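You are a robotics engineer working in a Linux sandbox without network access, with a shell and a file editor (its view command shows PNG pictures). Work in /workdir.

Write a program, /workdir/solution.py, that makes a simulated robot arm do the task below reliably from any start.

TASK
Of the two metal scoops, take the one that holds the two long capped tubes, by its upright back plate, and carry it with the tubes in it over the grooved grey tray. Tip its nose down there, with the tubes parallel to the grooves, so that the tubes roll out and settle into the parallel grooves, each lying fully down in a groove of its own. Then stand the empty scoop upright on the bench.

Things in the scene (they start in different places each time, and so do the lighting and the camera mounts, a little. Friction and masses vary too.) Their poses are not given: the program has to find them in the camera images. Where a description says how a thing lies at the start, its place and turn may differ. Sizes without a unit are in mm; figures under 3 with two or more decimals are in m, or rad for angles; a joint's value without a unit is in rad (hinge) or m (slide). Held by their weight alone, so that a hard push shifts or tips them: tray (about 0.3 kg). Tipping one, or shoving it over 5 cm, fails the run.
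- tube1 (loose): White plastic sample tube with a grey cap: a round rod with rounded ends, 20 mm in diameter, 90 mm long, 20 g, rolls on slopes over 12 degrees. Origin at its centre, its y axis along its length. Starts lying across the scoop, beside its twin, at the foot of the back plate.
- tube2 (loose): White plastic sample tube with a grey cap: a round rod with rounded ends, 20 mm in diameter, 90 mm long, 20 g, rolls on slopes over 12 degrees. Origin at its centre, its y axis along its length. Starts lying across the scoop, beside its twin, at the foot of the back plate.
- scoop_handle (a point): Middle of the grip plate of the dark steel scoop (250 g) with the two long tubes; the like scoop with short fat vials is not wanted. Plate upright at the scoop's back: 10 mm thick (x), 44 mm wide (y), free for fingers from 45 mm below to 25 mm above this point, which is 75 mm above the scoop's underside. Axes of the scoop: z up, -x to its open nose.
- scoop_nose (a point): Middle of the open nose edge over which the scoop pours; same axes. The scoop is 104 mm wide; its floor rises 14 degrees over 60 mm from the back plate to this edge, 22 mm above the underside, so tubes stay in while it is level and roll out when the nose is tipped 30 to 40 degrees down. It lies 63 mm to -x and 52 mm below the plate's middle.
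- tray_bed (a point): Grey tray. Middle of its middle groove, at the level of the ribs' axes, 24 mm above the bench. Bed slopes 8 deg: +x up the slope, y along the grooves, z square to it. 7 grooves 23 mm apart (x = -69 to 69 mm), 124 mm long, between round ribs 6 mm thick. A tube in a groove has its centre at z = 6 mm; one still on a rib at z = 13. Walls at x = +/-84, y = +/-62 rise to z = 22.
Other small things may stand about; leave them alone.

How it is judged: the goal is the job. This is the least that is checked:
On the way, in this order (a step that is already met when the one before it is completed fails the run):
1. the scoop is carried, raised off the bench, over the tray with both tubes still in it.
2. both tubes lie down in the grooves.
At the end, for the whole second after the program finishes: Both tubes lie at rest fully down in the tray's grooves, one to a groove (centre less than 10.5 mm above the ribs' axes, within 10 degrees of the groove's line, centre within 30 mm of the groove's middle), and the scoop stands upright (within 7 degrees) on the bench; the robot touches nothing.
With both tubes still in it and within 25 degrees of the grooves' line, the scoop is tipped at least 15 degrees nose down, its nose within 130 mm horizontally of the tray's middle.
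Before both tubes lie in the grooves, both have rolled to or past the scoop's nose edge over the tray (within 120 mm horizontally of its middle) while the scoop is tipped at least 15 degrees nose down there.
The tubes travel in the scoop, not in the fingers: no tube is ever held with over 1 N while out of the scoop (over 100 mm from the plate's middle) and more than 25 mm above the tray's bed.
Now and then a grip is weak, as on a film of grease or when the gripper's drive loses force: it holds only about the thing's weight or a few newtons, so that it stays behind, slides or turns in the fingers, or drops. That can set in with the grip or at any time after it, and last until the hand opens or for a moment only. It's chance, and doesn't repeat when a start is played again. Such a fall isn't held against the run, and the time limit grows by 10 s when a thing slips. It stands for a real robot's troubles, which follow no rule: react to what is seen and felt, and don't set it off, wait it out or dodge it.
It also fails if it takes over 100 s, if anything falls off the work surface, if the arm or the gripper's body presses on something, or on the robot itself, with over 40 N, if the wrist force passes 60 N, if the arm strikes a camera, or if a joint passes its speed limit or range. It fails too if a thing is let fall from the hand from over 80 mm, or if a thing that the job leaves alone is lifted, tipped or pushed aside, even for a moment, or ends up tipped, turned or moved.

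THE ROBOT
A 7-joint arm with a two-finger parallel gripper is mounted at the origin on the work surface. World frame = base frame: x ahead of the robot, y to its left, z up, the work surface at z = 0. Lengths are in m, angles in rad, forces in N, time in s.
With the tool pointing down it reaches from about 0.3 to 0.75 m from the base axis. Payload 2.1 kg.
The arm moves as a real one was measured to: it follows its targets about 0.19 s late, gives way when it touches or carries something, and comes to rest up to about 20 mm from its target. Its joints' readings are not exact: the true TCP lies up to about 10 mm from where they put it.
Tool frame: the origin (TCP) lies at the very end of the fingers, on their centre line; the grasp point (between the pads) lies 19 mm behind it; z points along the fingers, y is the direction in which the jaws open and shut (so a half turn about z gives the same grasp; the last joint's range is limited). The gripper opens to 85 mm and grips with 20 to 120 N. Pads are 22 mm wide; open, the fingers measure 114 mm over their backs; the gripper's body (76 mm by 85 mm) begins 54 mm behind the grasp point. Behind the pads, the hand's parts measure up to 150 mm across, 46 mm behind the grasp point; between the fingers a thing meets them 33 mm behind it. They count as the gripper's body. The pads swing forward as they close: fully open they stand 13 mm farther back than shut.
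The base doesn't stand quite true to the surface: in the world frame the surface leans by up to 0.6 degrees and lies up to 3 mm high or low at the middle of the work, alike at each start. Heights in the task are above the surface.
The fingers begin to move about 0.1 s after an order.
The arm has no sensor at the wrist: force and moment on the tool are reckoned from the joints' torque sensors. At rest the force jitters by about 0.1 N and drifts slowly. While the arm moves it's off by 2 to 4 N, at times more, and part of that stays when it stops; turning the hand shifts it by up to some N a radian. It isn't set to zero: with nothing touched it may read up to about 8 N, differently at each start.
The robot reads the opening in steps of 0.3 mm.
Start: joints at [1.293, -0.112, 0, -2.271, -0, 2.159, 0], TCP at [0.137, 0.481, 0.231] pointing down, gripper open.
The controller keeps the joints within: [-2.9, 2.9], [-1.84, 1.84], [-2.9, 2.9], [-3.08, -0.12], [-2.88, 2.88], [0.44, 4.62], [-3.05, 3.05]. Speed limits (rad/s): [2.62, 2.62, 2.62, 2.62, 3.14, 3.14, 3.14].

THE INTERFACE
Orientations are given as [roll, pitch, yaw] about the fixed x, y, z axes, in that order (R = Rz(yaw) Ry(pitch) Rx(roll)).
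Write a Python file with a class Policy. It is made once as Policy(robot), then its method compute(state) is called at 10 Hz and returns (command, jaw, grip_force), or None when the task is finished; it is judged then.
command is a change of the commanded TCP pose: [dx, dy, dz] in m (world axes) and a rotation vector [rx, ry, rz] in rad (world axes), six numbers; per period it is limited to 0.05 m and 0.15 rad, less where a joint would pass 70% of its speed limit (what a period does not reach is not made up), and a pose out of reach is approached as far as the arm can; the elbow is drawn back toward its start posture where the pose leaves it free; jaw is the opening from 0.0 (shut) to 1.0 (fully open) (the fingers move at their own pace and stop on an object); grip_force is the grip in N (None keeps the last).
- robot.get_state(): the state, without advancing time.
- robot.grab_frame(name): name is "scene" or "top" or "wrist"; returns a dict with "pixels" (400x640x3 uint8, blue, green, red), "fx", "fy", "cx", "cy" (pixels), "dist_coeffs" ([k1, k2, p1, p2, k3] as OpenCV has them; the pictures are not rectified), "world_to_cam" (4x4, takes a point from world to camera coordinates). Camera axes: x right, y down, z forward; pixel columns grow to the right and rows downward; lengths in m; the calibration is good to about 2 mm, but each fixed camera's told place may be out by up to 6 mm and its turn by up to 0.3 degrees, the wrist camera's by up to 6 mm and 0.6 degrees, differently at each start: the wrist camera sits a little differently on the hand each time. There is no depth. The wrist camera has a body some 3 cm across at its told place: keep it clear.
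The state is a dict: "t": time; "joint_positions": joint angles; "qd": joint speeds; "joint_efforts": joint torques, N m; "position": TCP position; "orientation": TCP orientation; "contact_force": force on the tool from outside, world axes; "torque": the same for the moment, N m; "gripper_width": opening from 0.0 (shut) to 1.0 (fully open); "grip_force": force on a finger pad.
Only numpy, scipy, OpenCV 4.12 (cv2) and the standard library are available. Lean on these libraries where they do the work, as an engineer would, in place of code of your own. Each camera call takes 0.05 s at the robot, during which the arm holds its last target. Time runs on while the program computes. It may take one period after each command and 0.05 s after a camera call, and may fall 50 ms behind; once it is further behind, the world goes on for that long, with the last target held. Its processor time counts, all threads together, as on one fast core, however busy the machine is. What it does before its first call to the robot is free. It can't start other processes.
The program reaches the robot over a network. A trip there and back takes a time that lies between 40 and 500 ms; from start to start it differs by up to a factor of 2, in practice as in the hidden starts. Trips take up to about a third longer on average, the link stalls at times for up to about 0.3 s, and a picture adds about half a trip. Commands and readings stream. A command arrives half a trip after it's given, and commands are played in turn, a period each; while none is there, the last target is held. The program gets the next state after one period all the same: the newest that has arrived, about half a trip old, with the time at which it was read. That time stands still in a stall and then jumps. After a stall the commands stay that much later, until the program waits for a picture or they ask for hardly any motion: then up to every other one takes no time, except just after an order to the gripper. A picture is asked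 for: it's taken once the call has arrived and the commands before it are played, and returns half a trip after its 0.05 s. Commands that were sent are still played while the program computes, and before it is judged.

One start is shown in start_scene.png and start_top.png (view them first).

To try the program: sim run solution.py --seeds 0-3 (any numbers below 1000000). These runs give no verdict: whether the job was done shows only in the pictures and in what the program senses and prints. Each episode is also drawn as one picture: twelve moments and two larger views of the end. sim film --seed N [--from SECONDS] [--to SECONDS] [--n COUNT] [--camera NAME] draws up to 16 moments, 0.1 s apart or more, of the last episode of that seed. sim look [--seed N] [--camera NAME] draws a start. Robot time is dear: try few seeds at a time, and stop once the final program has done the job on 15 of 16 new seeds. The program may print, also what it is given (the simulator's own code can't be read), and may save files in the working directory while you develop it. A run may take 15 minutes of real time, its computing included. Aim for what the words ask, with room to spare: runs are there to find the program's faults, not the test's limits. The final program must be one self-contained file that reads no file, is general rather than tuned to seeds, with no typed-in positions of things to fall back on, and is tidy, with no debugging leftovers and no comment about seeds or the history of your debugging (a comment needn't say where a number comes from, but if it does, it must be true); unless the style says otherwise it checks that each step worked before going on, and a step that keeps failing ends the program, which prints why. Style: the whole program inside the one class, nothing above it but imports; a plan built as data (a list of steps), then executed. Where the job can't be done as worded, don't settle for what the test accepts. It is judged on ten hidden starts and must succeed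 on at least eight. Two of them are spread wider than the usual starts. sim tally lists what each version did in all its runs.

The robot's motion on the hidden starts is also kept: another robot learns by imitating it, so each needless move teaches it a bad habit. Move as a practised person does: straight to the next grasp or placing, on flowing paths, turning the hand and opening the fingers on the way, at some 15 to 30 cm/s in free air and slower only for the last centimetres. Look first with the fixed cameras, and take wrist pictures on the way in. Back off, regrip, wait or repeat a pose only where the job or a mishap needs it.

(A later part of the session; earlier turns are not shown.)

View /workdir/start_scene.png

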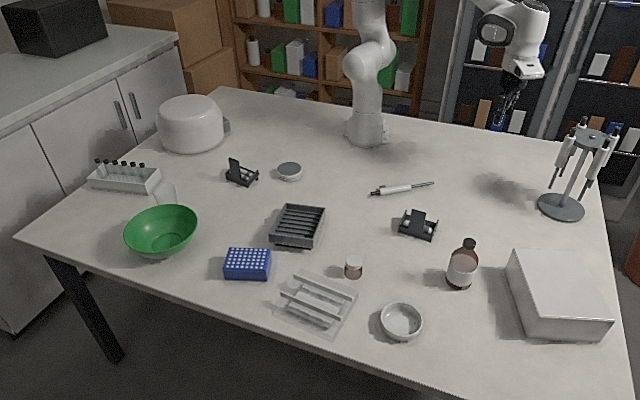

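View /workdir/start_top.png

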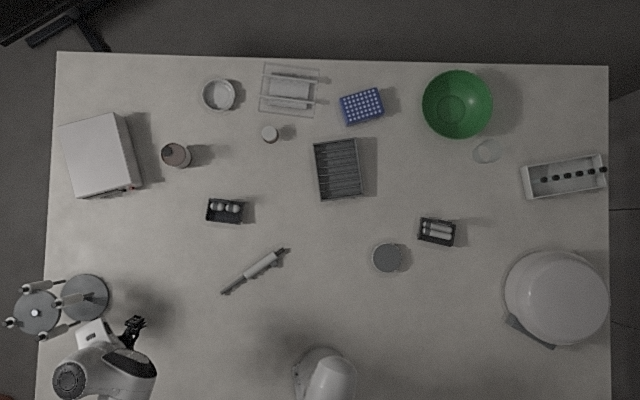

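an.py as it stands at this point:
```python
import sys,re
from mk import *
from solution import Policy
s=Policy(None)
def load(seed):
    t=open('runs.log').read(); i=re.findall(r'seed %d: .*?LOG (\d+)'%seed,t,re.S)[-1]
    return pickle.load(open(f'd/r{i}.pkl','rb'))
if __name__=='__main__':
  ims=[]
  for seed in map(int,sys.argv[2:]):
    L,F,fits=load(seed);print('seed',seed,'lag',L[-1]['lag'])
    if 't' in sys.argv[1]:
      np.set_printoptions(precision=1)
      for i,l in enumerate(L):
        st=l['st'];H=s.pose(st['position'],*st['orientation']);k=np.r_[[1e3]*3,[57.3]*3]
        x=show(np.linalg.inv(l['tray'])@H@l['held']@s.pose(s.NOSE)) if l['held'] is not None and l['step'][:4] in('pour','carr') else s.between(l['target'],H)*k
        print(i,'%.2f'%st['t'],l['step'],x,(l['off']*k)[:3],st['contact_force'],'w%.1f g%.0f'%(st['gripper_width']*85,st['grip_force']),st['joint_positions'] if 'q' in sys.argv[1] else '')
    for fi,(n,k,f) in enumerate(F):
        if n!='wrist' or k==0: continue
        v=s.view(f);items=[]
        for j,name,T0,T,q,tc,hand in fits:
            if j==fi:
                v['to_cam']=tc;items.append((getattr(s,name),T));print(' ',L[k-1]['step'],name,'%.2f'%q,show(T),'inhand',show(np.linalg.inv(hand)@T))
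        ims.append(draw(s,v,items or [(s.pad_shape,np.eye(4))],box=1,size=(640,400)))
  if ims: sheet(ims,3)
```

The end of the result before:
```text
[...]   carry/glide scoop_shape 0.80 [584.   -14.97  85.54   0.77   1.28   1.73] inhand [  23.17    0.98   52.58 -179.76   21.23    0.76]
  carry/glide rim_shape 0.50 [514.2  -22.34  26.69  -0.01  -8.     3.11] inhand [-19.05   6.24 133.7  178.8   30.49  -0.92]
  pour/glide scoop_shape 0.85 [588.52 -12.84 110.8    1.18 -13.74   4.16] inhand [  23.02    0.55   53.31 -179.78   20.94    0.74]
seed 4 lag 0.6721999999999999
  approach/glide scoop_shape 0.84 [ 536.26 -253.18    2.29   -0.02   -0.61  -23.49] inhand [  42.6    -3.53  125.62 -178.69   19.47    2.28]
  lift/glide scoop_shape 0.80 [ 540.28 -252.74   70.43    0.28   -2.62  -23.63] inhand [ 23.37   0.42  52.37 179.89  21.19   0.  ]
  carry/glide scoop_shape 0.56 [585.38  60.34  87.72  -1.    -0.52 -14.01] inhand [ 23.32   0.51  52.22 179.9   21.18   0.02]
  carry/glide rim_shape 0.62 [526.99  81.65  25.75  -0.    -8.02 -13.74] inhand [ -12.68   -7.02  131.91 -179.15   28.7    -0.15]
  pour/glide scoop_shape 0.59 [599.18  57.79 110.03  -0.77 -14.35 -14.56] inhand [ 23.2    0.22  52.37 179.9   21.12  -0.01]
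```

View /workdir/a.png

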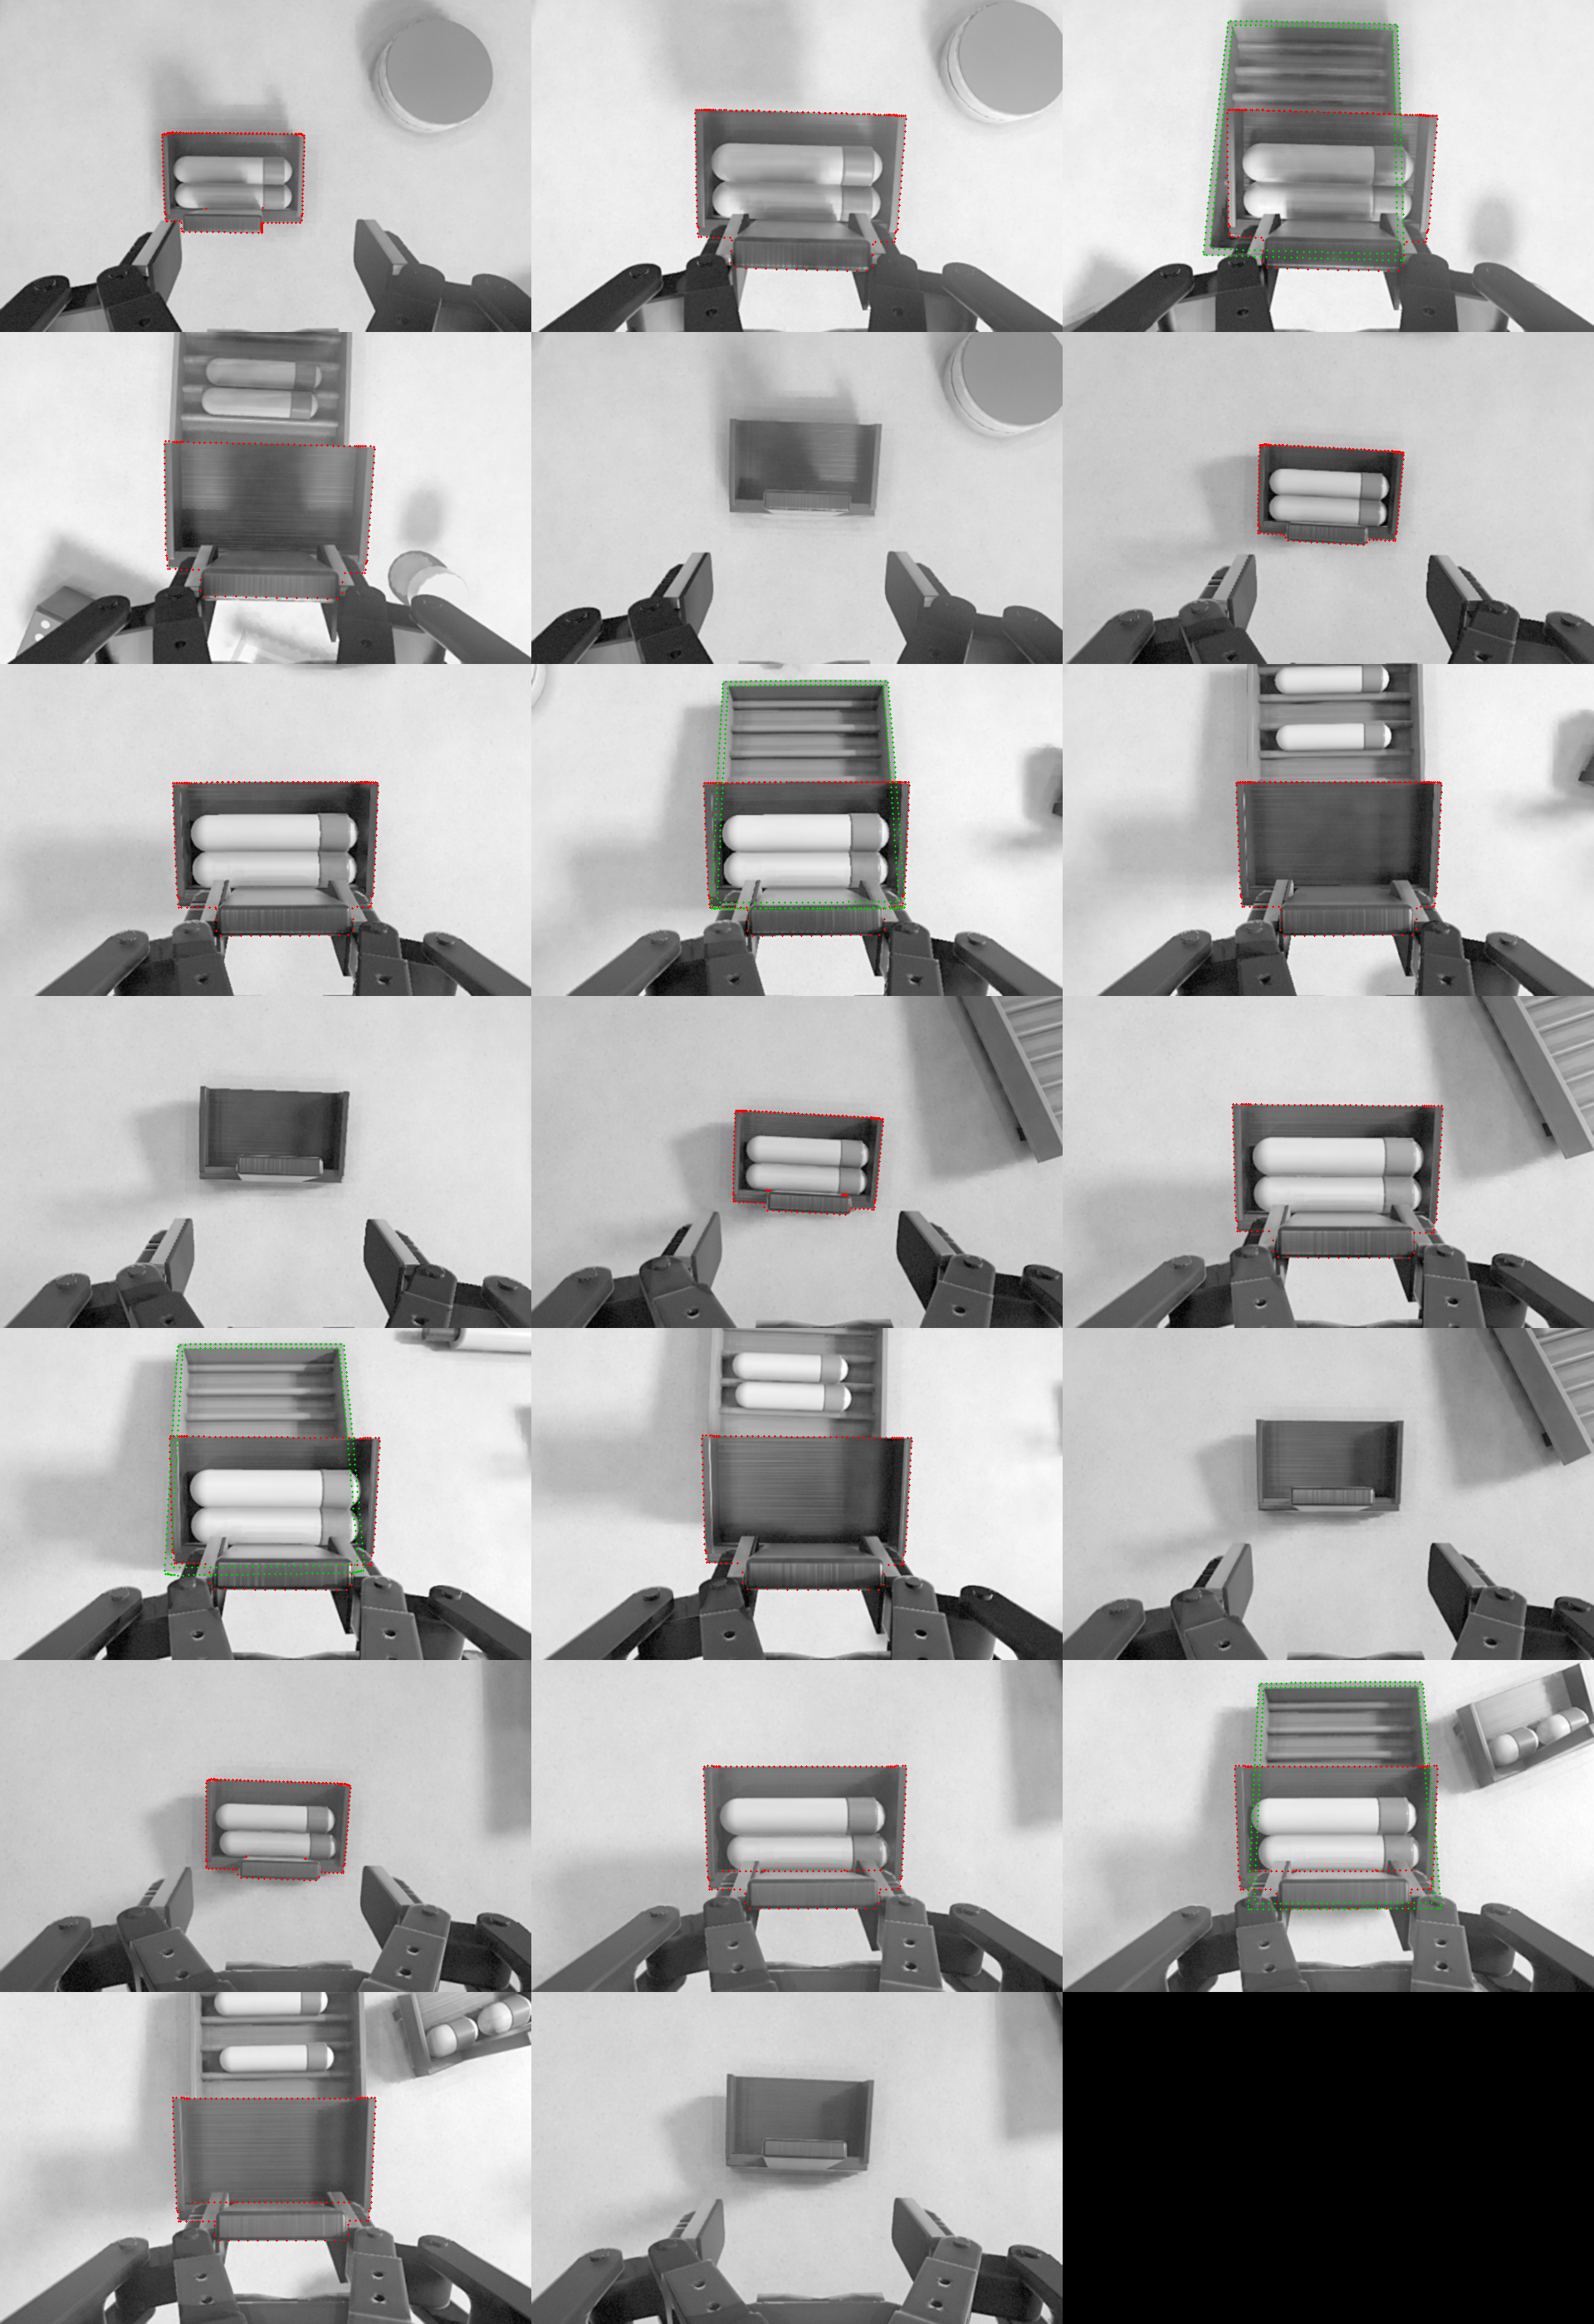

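```bash
cd /workdir; for s in 1 2 3 4; do python3 an.py t $s | grep -E "pour/" | awk 'NR>14 && NR%3==0' | cut -c1-130;  python3 an.py t $s | grep -cE "settle"; done; python3 an.py t 2 | grep -E "pour/sweep" | tail -1
```

View /workdir/pics/part_0_0.png

```text
116 14.27 pour/sweep [23.4  2.3 48.4 -0.8 -5.8 -1.7] [ 11.   -0.4 -14. ] [-3.  -0.9 -3.5] w42.3 g91 
119 14.57 pour/sweep [ 11.4   0.4  44.5  -0.3 -10.4  -1.4] [ 10.2  -0.5 -14. ] [-4.1 -1.5 -4.4] w42.3 g91 
122 14.84 pour/sweep [  5.3   2.5  40.8  -0.  -13.6  -1. ] [  8.1   0.4 -14.1] [-3.6 -1.2 -3.9] w42.3 g91 
125 15.16 pour/sweep [  5.8   3.5  37.4   0.1 -17.4  -0.7] [  7.    1.1 -13.9] [-4.5 -2.2 -3.6] w42.3 g98 
128 15.47 pour/sweep [  8.8   0.9  34.7   0.2 -21.7  -0.6] [  6.8   0.6 -13.5] [-4.3 -2.4 -4.4] w42.3 g98 
131 15.77 pour/sweep [ 12.   -0.1  33.1   0.4 -25.8  -0.6] [  6.3  -0.  -13.4] [-5.1 -2.  -5.2] w42.3 g98 
134 16.05 pour/glide [ 15.9   1.5  32.4   0.6 -29.2  -0.5] [  5.6   0.4 -13.4] [-6.3 -2.6 -5.1] w42.3 g98 
137 16.35 pour/glide [ 18.7   2.4  32.4   0.6 -31.5  -0.4] [  4.6   0.9 -13.6] [-6.3 -3.1 -5.2] w42.3 g98 
140 16.67 pour/glide [ 19.1   2.1  33.1   0.5 -31.8  -0.2] [  3.1   0.9 -14.1] [-6.6 -3.3 -4.9] w42.3 g98 
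143 16.95 pour/glide [ 10.1   4.1  45.4   0.7 -26.2   1.2] [  0.    1.3 -14. ] [-6.6 -3.  -5.5] w42.3 g98 
146 17.26 pour/glide [ 10.6   6.8  75.9   1.1 -15.7   1.3] [ -3.7   2.  -10.4] [-5.2 -1.8 -3.3] w42.3 g98 
9
109 13.73 pour/sweep [22.  11.7 50.   0.9 -3.7 -0.8] [  5.2   0.6 -14.4] [-1.1 -1.4 -6.1] w42.6 g91 
112 14.03 pour/sweep [11.7  7.3 45.7  0.5 -8.7 -0.6] [  4.7   2.3 -14. ] [-1.6 -1.5 -6.5] w42.6 g91 
115 14.32 pour/sweep [  6.5   2.2  42.9   0.  -12.5  -0.4] [  3.7   2.5 -13.5] [-0.8 -0.4 -6.1] w42.6 g91 
118 14.62 pour/sweep [  7.7  -0.4  38.7  -0.3 -16.4  -0.1] [  3.6   2.2 -13.2] [-0.6 -0.1 -5.1] w42.3 g103 
121 14.89 pour/sweep [ 10.4  -1.1  35.6  -0.5 -20.3   0. ] [  3.8   2.  -12.9] [-1.  -0.8 -5.4] w42.3 g103 
124 15.22 pour/sweep [ 13.5  -2.2  33.5  -0.8 -25.1   0.3] [  3.6   1.5 -12.6] [-2.3 -0.3 -5.3] w42.3 g103 
127 15.53 pour/glide [ 17.1  -3.1  32.9  -1.  -28.9   0.4] [  3.3   0.8 -12.4] [-2.   0.2 -4.7] w42.3 g103 
130 15.81 pour/glide [ 19.7  -3.   32.6  -0.8 -31.4   0.3] [  2.6   0.2 -12.5] [-2.4  0.2 -5.2] w42.3 g103 
133 16.13 pour/glide [ 20.3  -2.4  32.9  -0.5 -32.    0. ] [  1.6   0.1 -12.8] [-2.8  0.4 -4.8] w42.3 g103 
136 16.41 pour/glide [ 14.6  -2.9  39.    0.2 -27.8  -1.9] [ -0.5  -0.3 -13.4] [-2.7 -0.3 -6.6] w42.3 g103 
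139 16.71 pour/glide [ 13.7  -4.   68.4  -0.2 -18.1  -1.6] [ -3.3  -1.1 -10.8] [-2.5 -1.4 -5.4] w42.3 g103 
4
104 13.46 pour/sweep [17.9  0.  52.4 -0.8 -5.  -0.9] [ 10.    4.1 -12.2] [ 1.2 -1.  -3.4] w42.3 g91 
107 13.72 pour/sweep [11.  -0.9 45.9 -1.1 -9.7 -0.8] [  9.5   3.9 -12.3] [ 1.7 -0.8 -3.4] w42.3 g91 
110 14.08 pour/sweep [  5.   -2.   40.3  -1.3 -14.4  -0.4] [  7.6   3.3 -12.1] [ 1.1 -0.  -2.5] w42.3 g91 
113 14.38 pour/sweep [  5.2  -2.4  37.4  -1.2 -18.    0.1] [  6.3   2.6 -11.8] [ 1.6 -0.7 -2.3] w42.3 g99 
116 14.68 pour/sweep [  8.2  -0.7  34.7  -0.6 -21.9   0.2] [  5.7   2.7 -11.6] [ 0.4 -0.4 -2.8] w42.3 g99 
119 14.93 pour/sweep [ 11.7   0.9  33.   -0.  -25.5   0. ] [  5.2   3.2 -11.5] [ 0.2 -0.9 -2.8] w42.3 g99 
122 15.28 pour/glide [ 16.5   0.   32.    0.3 -29.9  -0.2] [  4.6   3.  -11.6] [ 0.2 -1.1 -2.2] w42.3 g99 
125 15.57 pour/glide [ 18.4  -1.6  32.3   0.3 -31.8  -0.2] [  3.5   2.  -11.7] [ 0.7 -1.5 -2.7] w42.3 g99 
128 15.86 pour/glide [ 19.6  -3.   32.3   0.2 -32.9  -0.2] [  2.3   0.9 -12. ] [ 1.4 -1.2 -2.1] w42.3 g99 
131 16.18 pour/glide [ 15.1  -0.8  34.6   0.3 -30.6   0.8] [  0.9   0.6 -12.5] [ 0.6 -2.3 -2.4] w42.3 g99 
134 16.48 pour/glide [ 11.4   2.3  60.7   0.8 -21.6   1.3] [ -2.1   1.4 -11.3] [ 0.1 -1.9 -1.8] w42.3 g99 
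4
106 14.35 pour/sweep [22.1 11.6 53.4  1.  -1.6 -0.9] [  5.9   0.  -12.7] [-0.1  4.6 -2.6] w42.3 g91 
109 14.65 pour/sweep [16.5 10.4 44.6  0.8 -7.4 -0.7] [  7.4   2.2 -13.3] [ 0.2  5.1 -2.4] w42.3 g91 
112 14.93 pour/sweep [  9.5   5.9  41.3   0.3 -11.6  -0.5] [  6.5   3.  -13.2] [-0.1  4.1 -3. ] w42.3 g91 
115 15.21 pour/sweep [  6.4   1.1  39.2  -0.2 -15.1  -0.2] [  5.4   2.8 -12.8] [ 0.   3.4 -3.4] w42.3 g94 
118 15.54 pour/sweep [  7.9  -1.7  36.4  -0.6 -19.6   0. ] [  5.2   2.4 -12.4] [-0.3  3.7 -3.4] w42.3 g103 
121 15.82 pour/sweep [ 11.5  -2.8  33.9  -0.8 -23.9   0.2] [  5.    1.9 -12.2] [-1.1  3.9 -2.8] w42.3 g103 
124 16.14 pour/glide [ 16.   -3.6  32.3  -1.1 -28.4   0.5] [  4.6   1.2 -12.2] [-1.6  4.2 -3.6] w42.3 g103 
127 16.44 pour/glide [ 19.5  -3.8  32.1  -1.1 -31.5   0.4] [  3.8   0.5 -12.3] [-2.4  3.8 -4.1] w42.3 g103 
130 16.75 pour/glide [ 20.6  -3.2  32.4  -0.8 -32.7   0.2] [  2.7   0.  -12.6] [-2.1  4.2 -4.2] w42.3 g103 
133 17.02 pour/glide [ 18.4  -2.5  34.    0.3 -31.2  -1.7] [  1.6  -0.4 -12.8] [-3.   4.5 -4.7] w42.3 g103 
136 17.31 pour/glide [ 13.   -5.5  55.8  -0.1 -22.9  -1.9] [ -0.9  -1.5 -11.7] [-2.7  4.5 -3.5] w42.3 g103 
6
126 15.43 pour/sweep [ 16.   -2.9  33.   -0.9 -27.9   0.4] [  3.4   1.  -12.4] [-1.5 -0.1 -5.1] w42.3 g103
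```

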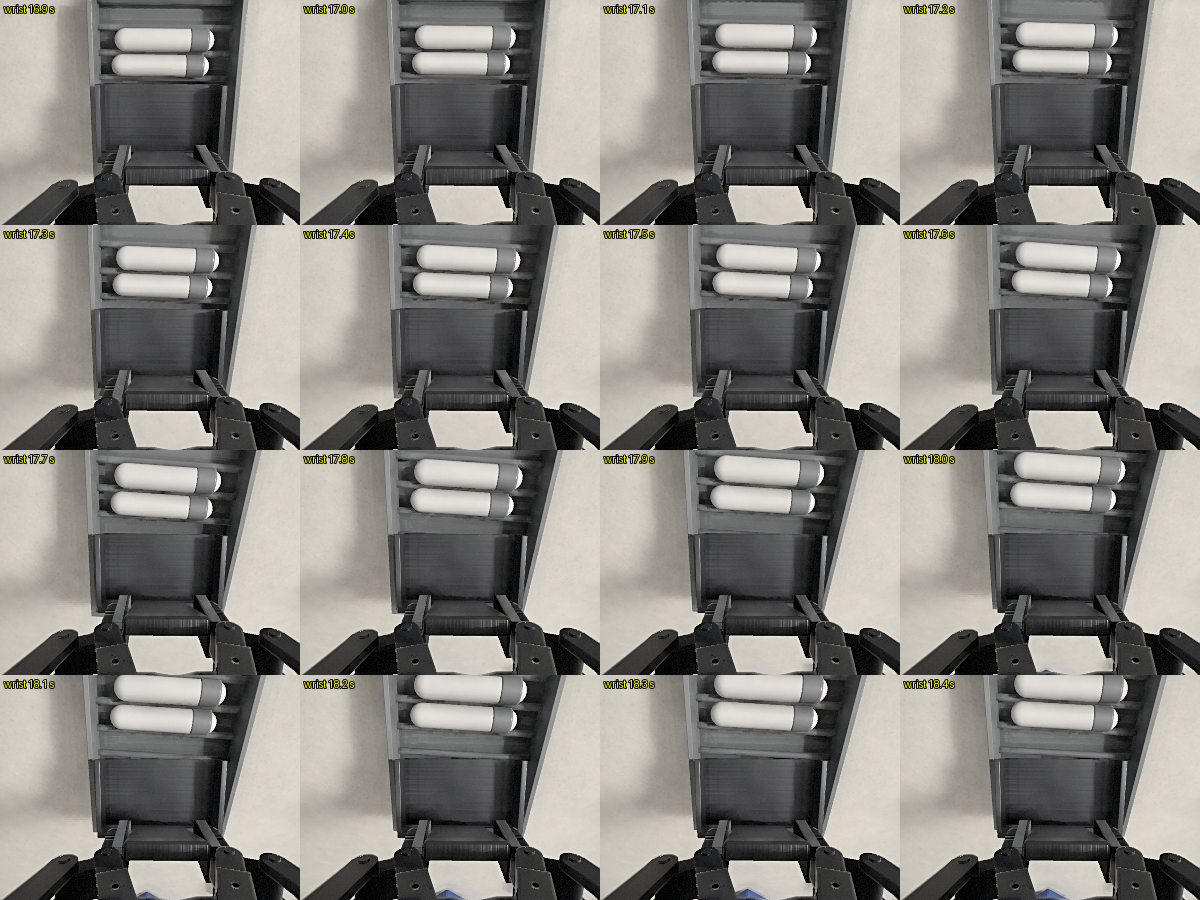

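```bash
cd /workdir; sim film --seed 2 --from 13.5 --to 15.0 --n 16 --camera wrist; python3 an.py t 2 | sed -n 100,122p | cut -c1-130; ls -t pics | head -1
```

View /workdir/pics/part_0_2.png

```text
picture: /workdir/pics/part_1_2.png
98 12.62 pour/sweep [22.4  2.5 78.7 -0.6  7.4  0.1] [  1.6  -1.8 -11.6] [-1.2 -2.  -5.5] w42.6 g91 
99 12.72 pour/sweep [22.4  2.5 78.7 -0.6  7.4  0.1] [  0.8  -2.  -11.2] [-1.2 -2.1 -5.4] w42.6 g91 
100 12.83 pour/sweep [22.5  2.7 78.7 -0.6  7.4  0.1] [  0.2  -2.1 -10.8] [-1.3 -2.2 -5.3] w42.6 g91 
101 12.94 pour/sweep [22.4  3.1 78.7 -0.6  7.5  0.1] [ -0.3  -2.1 -10.6] [-1.3 -2.3 -5.3] w42.6 g91 
102 13.02 pour/sweep [22.5  3.1 78.7 -0.6  7.4  0.1] [ -0.7  -2.1 -10.3] [-1.7 -2.2 -5.6] w42.6 g91 
103 13.13 pour/sweep [25.9  4.3 75.7 -0.4  6.7 -0. ] [ -0.3  -2.2 -10.3] [-1.5 -2.3 -4.7] w42.6 g91 
104 13.23 pour/sweep [29.   5.7 69.8 -0.1  5.4 -0.1] [  0.8  -2.2 -10.8] [-1.9 -2.3 -4.9] w42.6 g91 
105 13.32 pour/sweep [29.9  7.1 64.5  0.1  4.2 -0.2] [  2.1  -2.1 -11.7] [-1.4 -1.9 -4.8] w42.6 g91 
106 13.43 pour/sweep [29.1  9.  58.5  0.4  2.2 -0.4] [  3.3  -1.7 -12.8] [-2.  -3.  -5.2] w42.6 g91 
107 13.54 pour/sweep [27.3 10.6 54.7  0.6  0.1 -0.5] [  4.2  -1.  -13.6] [-2.4 -2.1 -5. ] w42.6 g91 
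108 13.62 pour/sweep [25.3 11.6 52.4  0.8 -1.6 -0.7] [  4.8  -0.3 -14.1] [-1.1 -1.5 -5.6] w42.6 g91 
109 13.73 pour/sweep [22.  11.7 50.   0.9 -3.7 -0.8] [  5.2   0.6 -14.4] [-1.1 -1.4 -6.1] w42.6 g91 
110 13.83 pour/sweep [18.4 10.5 48.1  0.8 -5.6 -0.8] [  5.2   1.3 -14.4] [-0.3 -1.7 -6.4] w42.6 g91 
111 13.93 pour/sweep [14.7  8.9 46.7  0.6 -7.3 -0.7] [  5.    1.9 -14.3] [-0.4 -1.5 -6.4] w42.6 g92 
112 14.03 pour/sweep [11.7  7.3 45.7  0.5 -8.7 -0.6] [  4.7   2.3 -14. ] [-1.6 -1.5 -6.5] w42.6 g91 
113 14.11 pour/sweep [ 9.4  5.7 45.1  0.3 -9.8 -0.6] [  4.3   2.5 -13.8] [-1.1 -1.1 -6.4] w42.6 g91 
114 14.22 pour/sweep [  7.5   3.9  44.1   0.2 -11.2  -0.5] [  3.9   2.6 -13.6] [-0.6 -0.7 -6.3] w42.6 g91 
115 14.32 pour/sweep [  6.5   2.2  42.9   0.  -12.5  -0.4] [  3.7   2.5 -13.5] [-0.8 -0.4 -6.1] w42.6 g91 
116 14.43 pour/sweep [  6.3   1.   41.5  -0.1 -13.7  -0.3] [  3.5   2.4 -13.4] [-0.8 -0.7 -5.8] w42.6 g91 
117 14.52 pour/sweep [  6.7   0.2  40.2  -0.2 -14.9  -0.2] [  3.5   2.3 -13.3] [-0.7 -0.6 -5.5] w42.3 g96 
118 14.62 pour/sweep [  7.7  -0.4  38.7  -0.3 -16.4  -0.1] [  3.6   2.2 -13.2] [-0.6 -0.1 -5.1] w42.3 g103 
119 14.72 pour/sweep [  8.7  -0.7  37.5  -0.4 -17.8  -0.1] [  3.7   2.1 -13.1] [-0.5 -0.7 -5.6] w42.3 g103 
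120 14.78 pour/sweep [  9.3  -0.9  36.8  -0.5 -18.6  -0. ] [  3.8   2.  -13. ] [-1.1 -0.4 -5.7] w42.3 g103 
part_1_2.png
```

```text
The path /workdir/pics/part_0_2.png does not exist. Please provide a valid path.
```

View /workdir/pics/part_1_2.png

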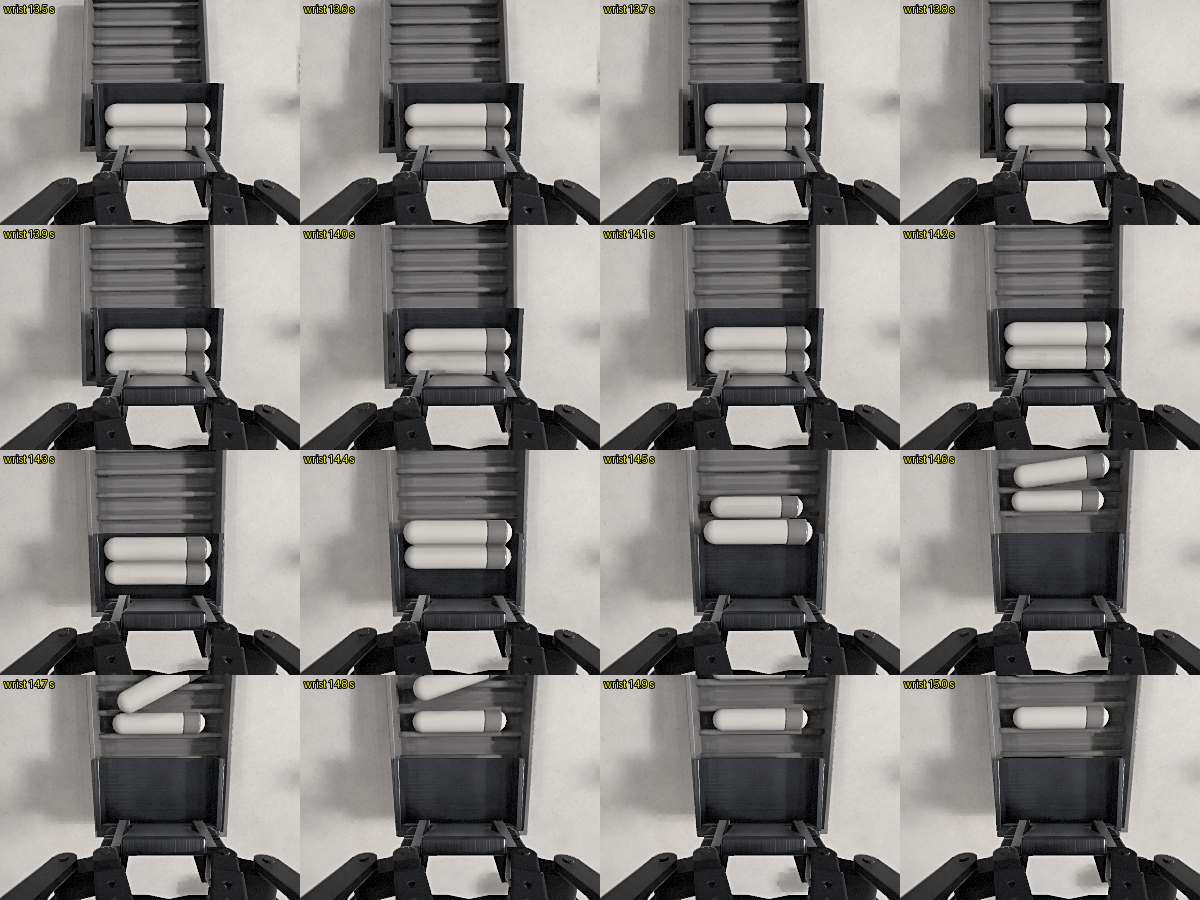

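```bash
cd /workdir; cat > t2.py <<'E'
from an import *
np.set_printoptions(precision=3)
for seed,a,b in ((2,84,128),):
  L,F,fits=load(seed)
  for i in range(a,b):
    l=L[i];st=l['st'];H=s.pose(st['position'],*st['orientation'])
    print(i,'%.2f'%st['t'],l['step'][:8],show(l['sent']).round(1),show(H).round(1),st['joint_positions'])
E
python3 t2.py
```

```text
84 10.64 carry/gl [536.5 -90.1 153.3 179.1  21.5 -16.7] [ 524.9 -210.2  137.4 -179.8   20.3  -16.3] [-0.331  0.466 -0.044 -1.701 -0.009  1.814 -0.085]
85 10.77 carry/gl [540.7 -70.5 153.4 179.2  21.6 -16.5] [ 529.2 -185.6  138.3  179.9   20.5  -16. ] [-0.306  0.455 -0.026 -1.716 -0.009  1.814 -0.048]
86 10.86 carry/gl [544.9 -50.9 153.3 179.2  21.7 -16.4] [ 532.1 -168.3  138.8  179.7   20.6  -15.9] [-0.288  0.449 -0.014 -1.725 -0.009  1.814 -0.022]
87 10.97 carry/gl [549.2 -31.4 153.3 179.3  21.7 -16.3] [ 535.7 -148.   139.1  179.4   20.7  -15.7] [-0.267  0.443  0.001 -1.733 -0.009  1.814  0.01 ]
88 11.03 carry/gl [553.5 -11.9 153.3 179.3  21.8 -16.1] [ 537.7 -136.8  139.1  179.3   20.8  -15.6] [-0.255  0.441  0.008 -1.736 -0.007  1.814  0.026]
89 11.16 carry/gl [557.8   7.7 153.3 179.4  21.9 -16. ] [ 542.9 -110.5  139.2  179.3   20.9  -15.4] [-0.227  0.44   0.025 -1.738 -0.     1.814  0.064]
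90 11.26 carry/gl [561.9  26.2 153.3 179.4  22.  -15.9] [546.6 -90.5 139.3 179.3  20.9 -15.2] [-0.206  0.44   0.037 -1.738  0.006  1.814  0.091]
91 11.34 carry/gl [565.3  41.3 153.3 179.5  22.  -15.8] [549.2 -73.8 139.4 179.3  20.9 -15.1] [-0.188  0.44   0.047 -1.738  0.012  1.814  0.114]
92 11.45 carry/gl [567.5  51.1 153.2 179.5  22.1 -15.7] [551.8 -52.1 139.7 179.4  21.  -15. ] [-0.165  0.44   0.059 -1.738  0.02   1.814  0.144]
93 11.57 carry/gl [568.8  55.6 153.2 179.6  22.1 -15.7] [553.6 -29.  140.  179.4  21.  -14.8] [-0.139  0.44   0.071 -1.738  0.028  1.814  0.175]
94 11.63 carry/gl [569.2  56.5 153.2 179.6  22.1 -15.7] [554.5 -15.9 140.4 179.4  21.1 -14.7] [-0.125  0.44   0.077 -1.737  0.032  1.814  0.193]
95 12.28 pour/swe [570.8  56.6 152.2 179.8  22.  -15.7] [567.9  54.  142.5 179.5  20.7 -14.2] [-0.037  0.472  0.103 -1.684  0.055  1.806  0.288]
96 12.43 pour/swe [571.1  57.  151.  179.9  21.3 -15.7] [568.4  54.  142.3 179.5  20.7 -14.2] [-0.037  0.474  0.103 -1.681  0.055  1.805  0.288]
97 12.51 pour/swe [ 570.4   57.3  149.5 -180.    20.2  -15.7] [568.5  54.  142.4 179.5  20.7 -14.2] [-0.037  0.474  0.103 -1.68   0.055  1.804  0.288]
98 12.62 pour/swe [ 568.9   57.5  147.9 -179.9   18.7  -15.7] [568.6  54.  142.5 179.5  20.7 -14.2] [-0.037  0.474  0.103 -1.68   0.055  1.804  0.288]
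99 12.72 pour/swe [ 566.9   57.6  146.  -179.8   16.9  -15.7] [568.7  54.  142.6 179.5  20.7 -14.2] [-0.037  0.474  0.103 -1.68   0.055  1.804  0.288]
100 12.83 pour/swe [ 564.4   57.6  144.1 -179.7   14.9  -15.7] [568.8  54.2 142.6 179.5  20.7 -14.3] [-0.037  0.475  0.103 -1.679  0.056  1.804  0.288]
101 12.94 pour/swe [ 561.6   57.6  142.1 -179.7   12.8  -15.7] [568.7  54.4 142.6 179.6  20.8 -14.3] [-0.037  0.475  0.103 -1.679  0.057  1.804  0.288]
102 13.02 pour/swe [ 558.7   57.6  140.1 -179.7   10.6  -15.6] [568.9  54.5 142.6 179.6  20.7 -14.3] [-0.037  0.475  0.103 -1.679  0.057  1.804  0.288]
103 13.13 pour/swe [ 555.1   57.6  138.3 -179.7    8.5  -15.6] [572.3  54.6 140.9 179.8  20.  -14.3] [-0.037  0.475  0.103 -1.684  0.057  1.822  0.288]
104 13.23 pour/swe [ 551.    57.7  137.2 -179.7    6.5  -15.6] [ 575.5   54.9  136.7 -179.9   18.7  -14.3] [-0.037  0.47   0.103 -1.703  0.057  1.859  0.288]
105 13.32 pour/swe [ 547.2   57.8  136.7 -179.8    4.6  -15.5] [ 576.5   55.8  132.9 -179.6   17.5  -14.3] [-0.035  0.458  0.103 -1.731  0.057  1.898  0.289]
106 13.43 pour/swe [ 543.8   57.6  136.5 -179.8    3.   -15.5] [ 575.6   57.7  128.9 -179.3   15.5  -14.3] [-0.03   0.431  0.102 -1.786  0.057  1.961  0.292]
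107 13.54 pour/swe [ 541.2   57.2  136.2 -179.9    1.7  -15.4] [ 573.3   59.7  126.8 -179.1   13.4  -14.4] [-0.022  0.398  0.099 -1.845  0.057  2.024  0.296]
108 13.62 pour/swe [539.1  56.8 136.  180.    0.4 -15.4] [ 570.6   61.1  125.9 -178.9   11.7  -14.5] [-0.016  0.37   0.097 -1.893  0.057  2.073  0.3  ]
109 13.73 pour/swe [537.6  56.3 135.6 179.9  -0.8 -15.3] [ 566.    62.1  124.9 -178.8    9.6  -14.5] [-0.008  0.333  0.093 -1.956  0.053  2.136  0.306]
110 13.83 pour/swe [536.7  55.9 135.1 179.8  -2.  -15.2] [ 561.1   62.3  124.2 -178.9    7.7  -14.6] [-0.     0.299  0.091 -2.013  0.046  2.19   0.315]
111 13.93 pour/swe [536.1  55.7 134.7 179.8  -3.2 -15.2] [ 556.    62.   123.8 -179.     6.   -14.6] [ 0.007  0.268  0.088 -2.065  0.037  2.238  0.324]
112 14.03 pour/swe [535.7  55.6 134.4 179.8  -4.6 -15.1] [ 551.7   61.6  123.6 -179.2    4.6  -14.6] [ 0.013  0.243  0.085 -2.107  0.027  2.277  0.333]
113 14.11 pour/swe [535.3  55.6 134.3 179.8  -6.  -15.1] [ 548.2   61.1  123.5 -179.3    3.5  -14.5] [ 0.018  0.222  0.083 -2.14   0.019  2.308  0.34 ]
114 14.22 pour/swe [535.   55.8 134.3 179.8  -7.4 -15.1] [ 544.9   60.2  123.4 -179.5    2.1  -14.5] [ 0.024  0.201  0.079 -2.177  0.007  2.345  0.351]
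115 14.32 pour/swe [534.7  56.  134.5 179.8  -8.9 -15. ] [ 542.6   59.2  123.1 -179.7    0.8  -14.5] [ 0.03   0.183  0.076 -2.208 -0.005  2.38   0.361]
116 14.43 pour/swe [534.3  56.2 134.9 179.9 -10.5 -15. ] [ 541.2   58.5  122.6 -179.8   -0.4  -14.4] [ 0.035  0.169  0.072 -2.234 -0.017  2.411  0.372]
117 14.52 pour/swe [534.   56.3 135.4 179.9 -11.9 -15. ] [ 540.5   58.   122.2 -179.9   -1.6  -14.4] [ 0.04   0.158  0.07  -2.256 -0.03   2.441  0.382]
118 14.62 pour/swe [533.7  56.4 136.  180.  -13.3 -15. ] [ 540.1   57.6  122.  -180.    -3.1  -14.4] [ 0.046  0.146  0.066 -2.282 -0.046  2.477  0.397]
119 14.72 pour/swe [533.7  56.5 136.6 180.  -14.7 -14.9] [539.8  57.4 121.8 179.9  -4.5 -14.3] [ 0.051  0.134  0.063 -2.306 -0.063  2.512  0.414]
120 14.78 pour/swe [ 533.7   56.5  137.2 -180.   -16.   -14.9] [539.7  57.4 121.8 179.9  -5.3 -14.3] [ 0.054  0.127  0.061 -2.32  -0.075  2.533  0.424]
121 14.89 pour/swe [ 534.    56.5  137.8 -179.9  -17.2  -14.9] [539.2  57.4 121.8 179.8  -6.9 -14.3] [ 0.06   0.115  0.058 -2.347 -0.098  2.572  0.446]
122 15.03 pour/swe [ 534.4   56.6  138.4 -179.8  -18.2  -14.9] [538.4  57.3 122.1 179.7  -9.1 -14.2] [ 0.067  0.099  0.053 -2.381 -0.135  2.622  0.48 ]
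123 15.14 pour/swe [ 534.8   56.6  138.9 -179.7  -19.1  -15. ] [537.8  57.2 122.5 179.6 -10.6 -14.2] [ 0.071  0.087  0.049 -2.406 -0.166  2.659  0.508]
124 15.22 pour/swe [ 535.3   56.7  139.3 -179.6  -19.8  -15. ] [537.3  57.1 123.  179.6 -11.8 -14.1] [ 0.074  0.079  0.046 -2.424 -0.192  2.686  0.532]
125 15.30 pour/swe [ 535.6   56.9  139.6 -179.6  -20.3  -15. ] [537.   56.9 123.4 179.5 -12.8 -14.1] [ 0.076  0.072  0.044 -2.439 -0.217  2.709  0.554]
126 15.43 pour/swe [ 535.8   57.1  139.6 -179.5  -20.5  -15. ] [536.7  56.6 124.3 179.5 -14.6 -14.1] [ 0.078  0.061  0.039 -2.463 -0.264  2.747  0.596]
127 15.53 pour/gli [ 536.1   57.3  139.8 -179.4  -20.4  -15. ] [536.5  56.5 124.8 179.5 -15.6 -14.1] [ 0.078  0.055  0.036 -2.478 -0.296  2.771  0.625]
```

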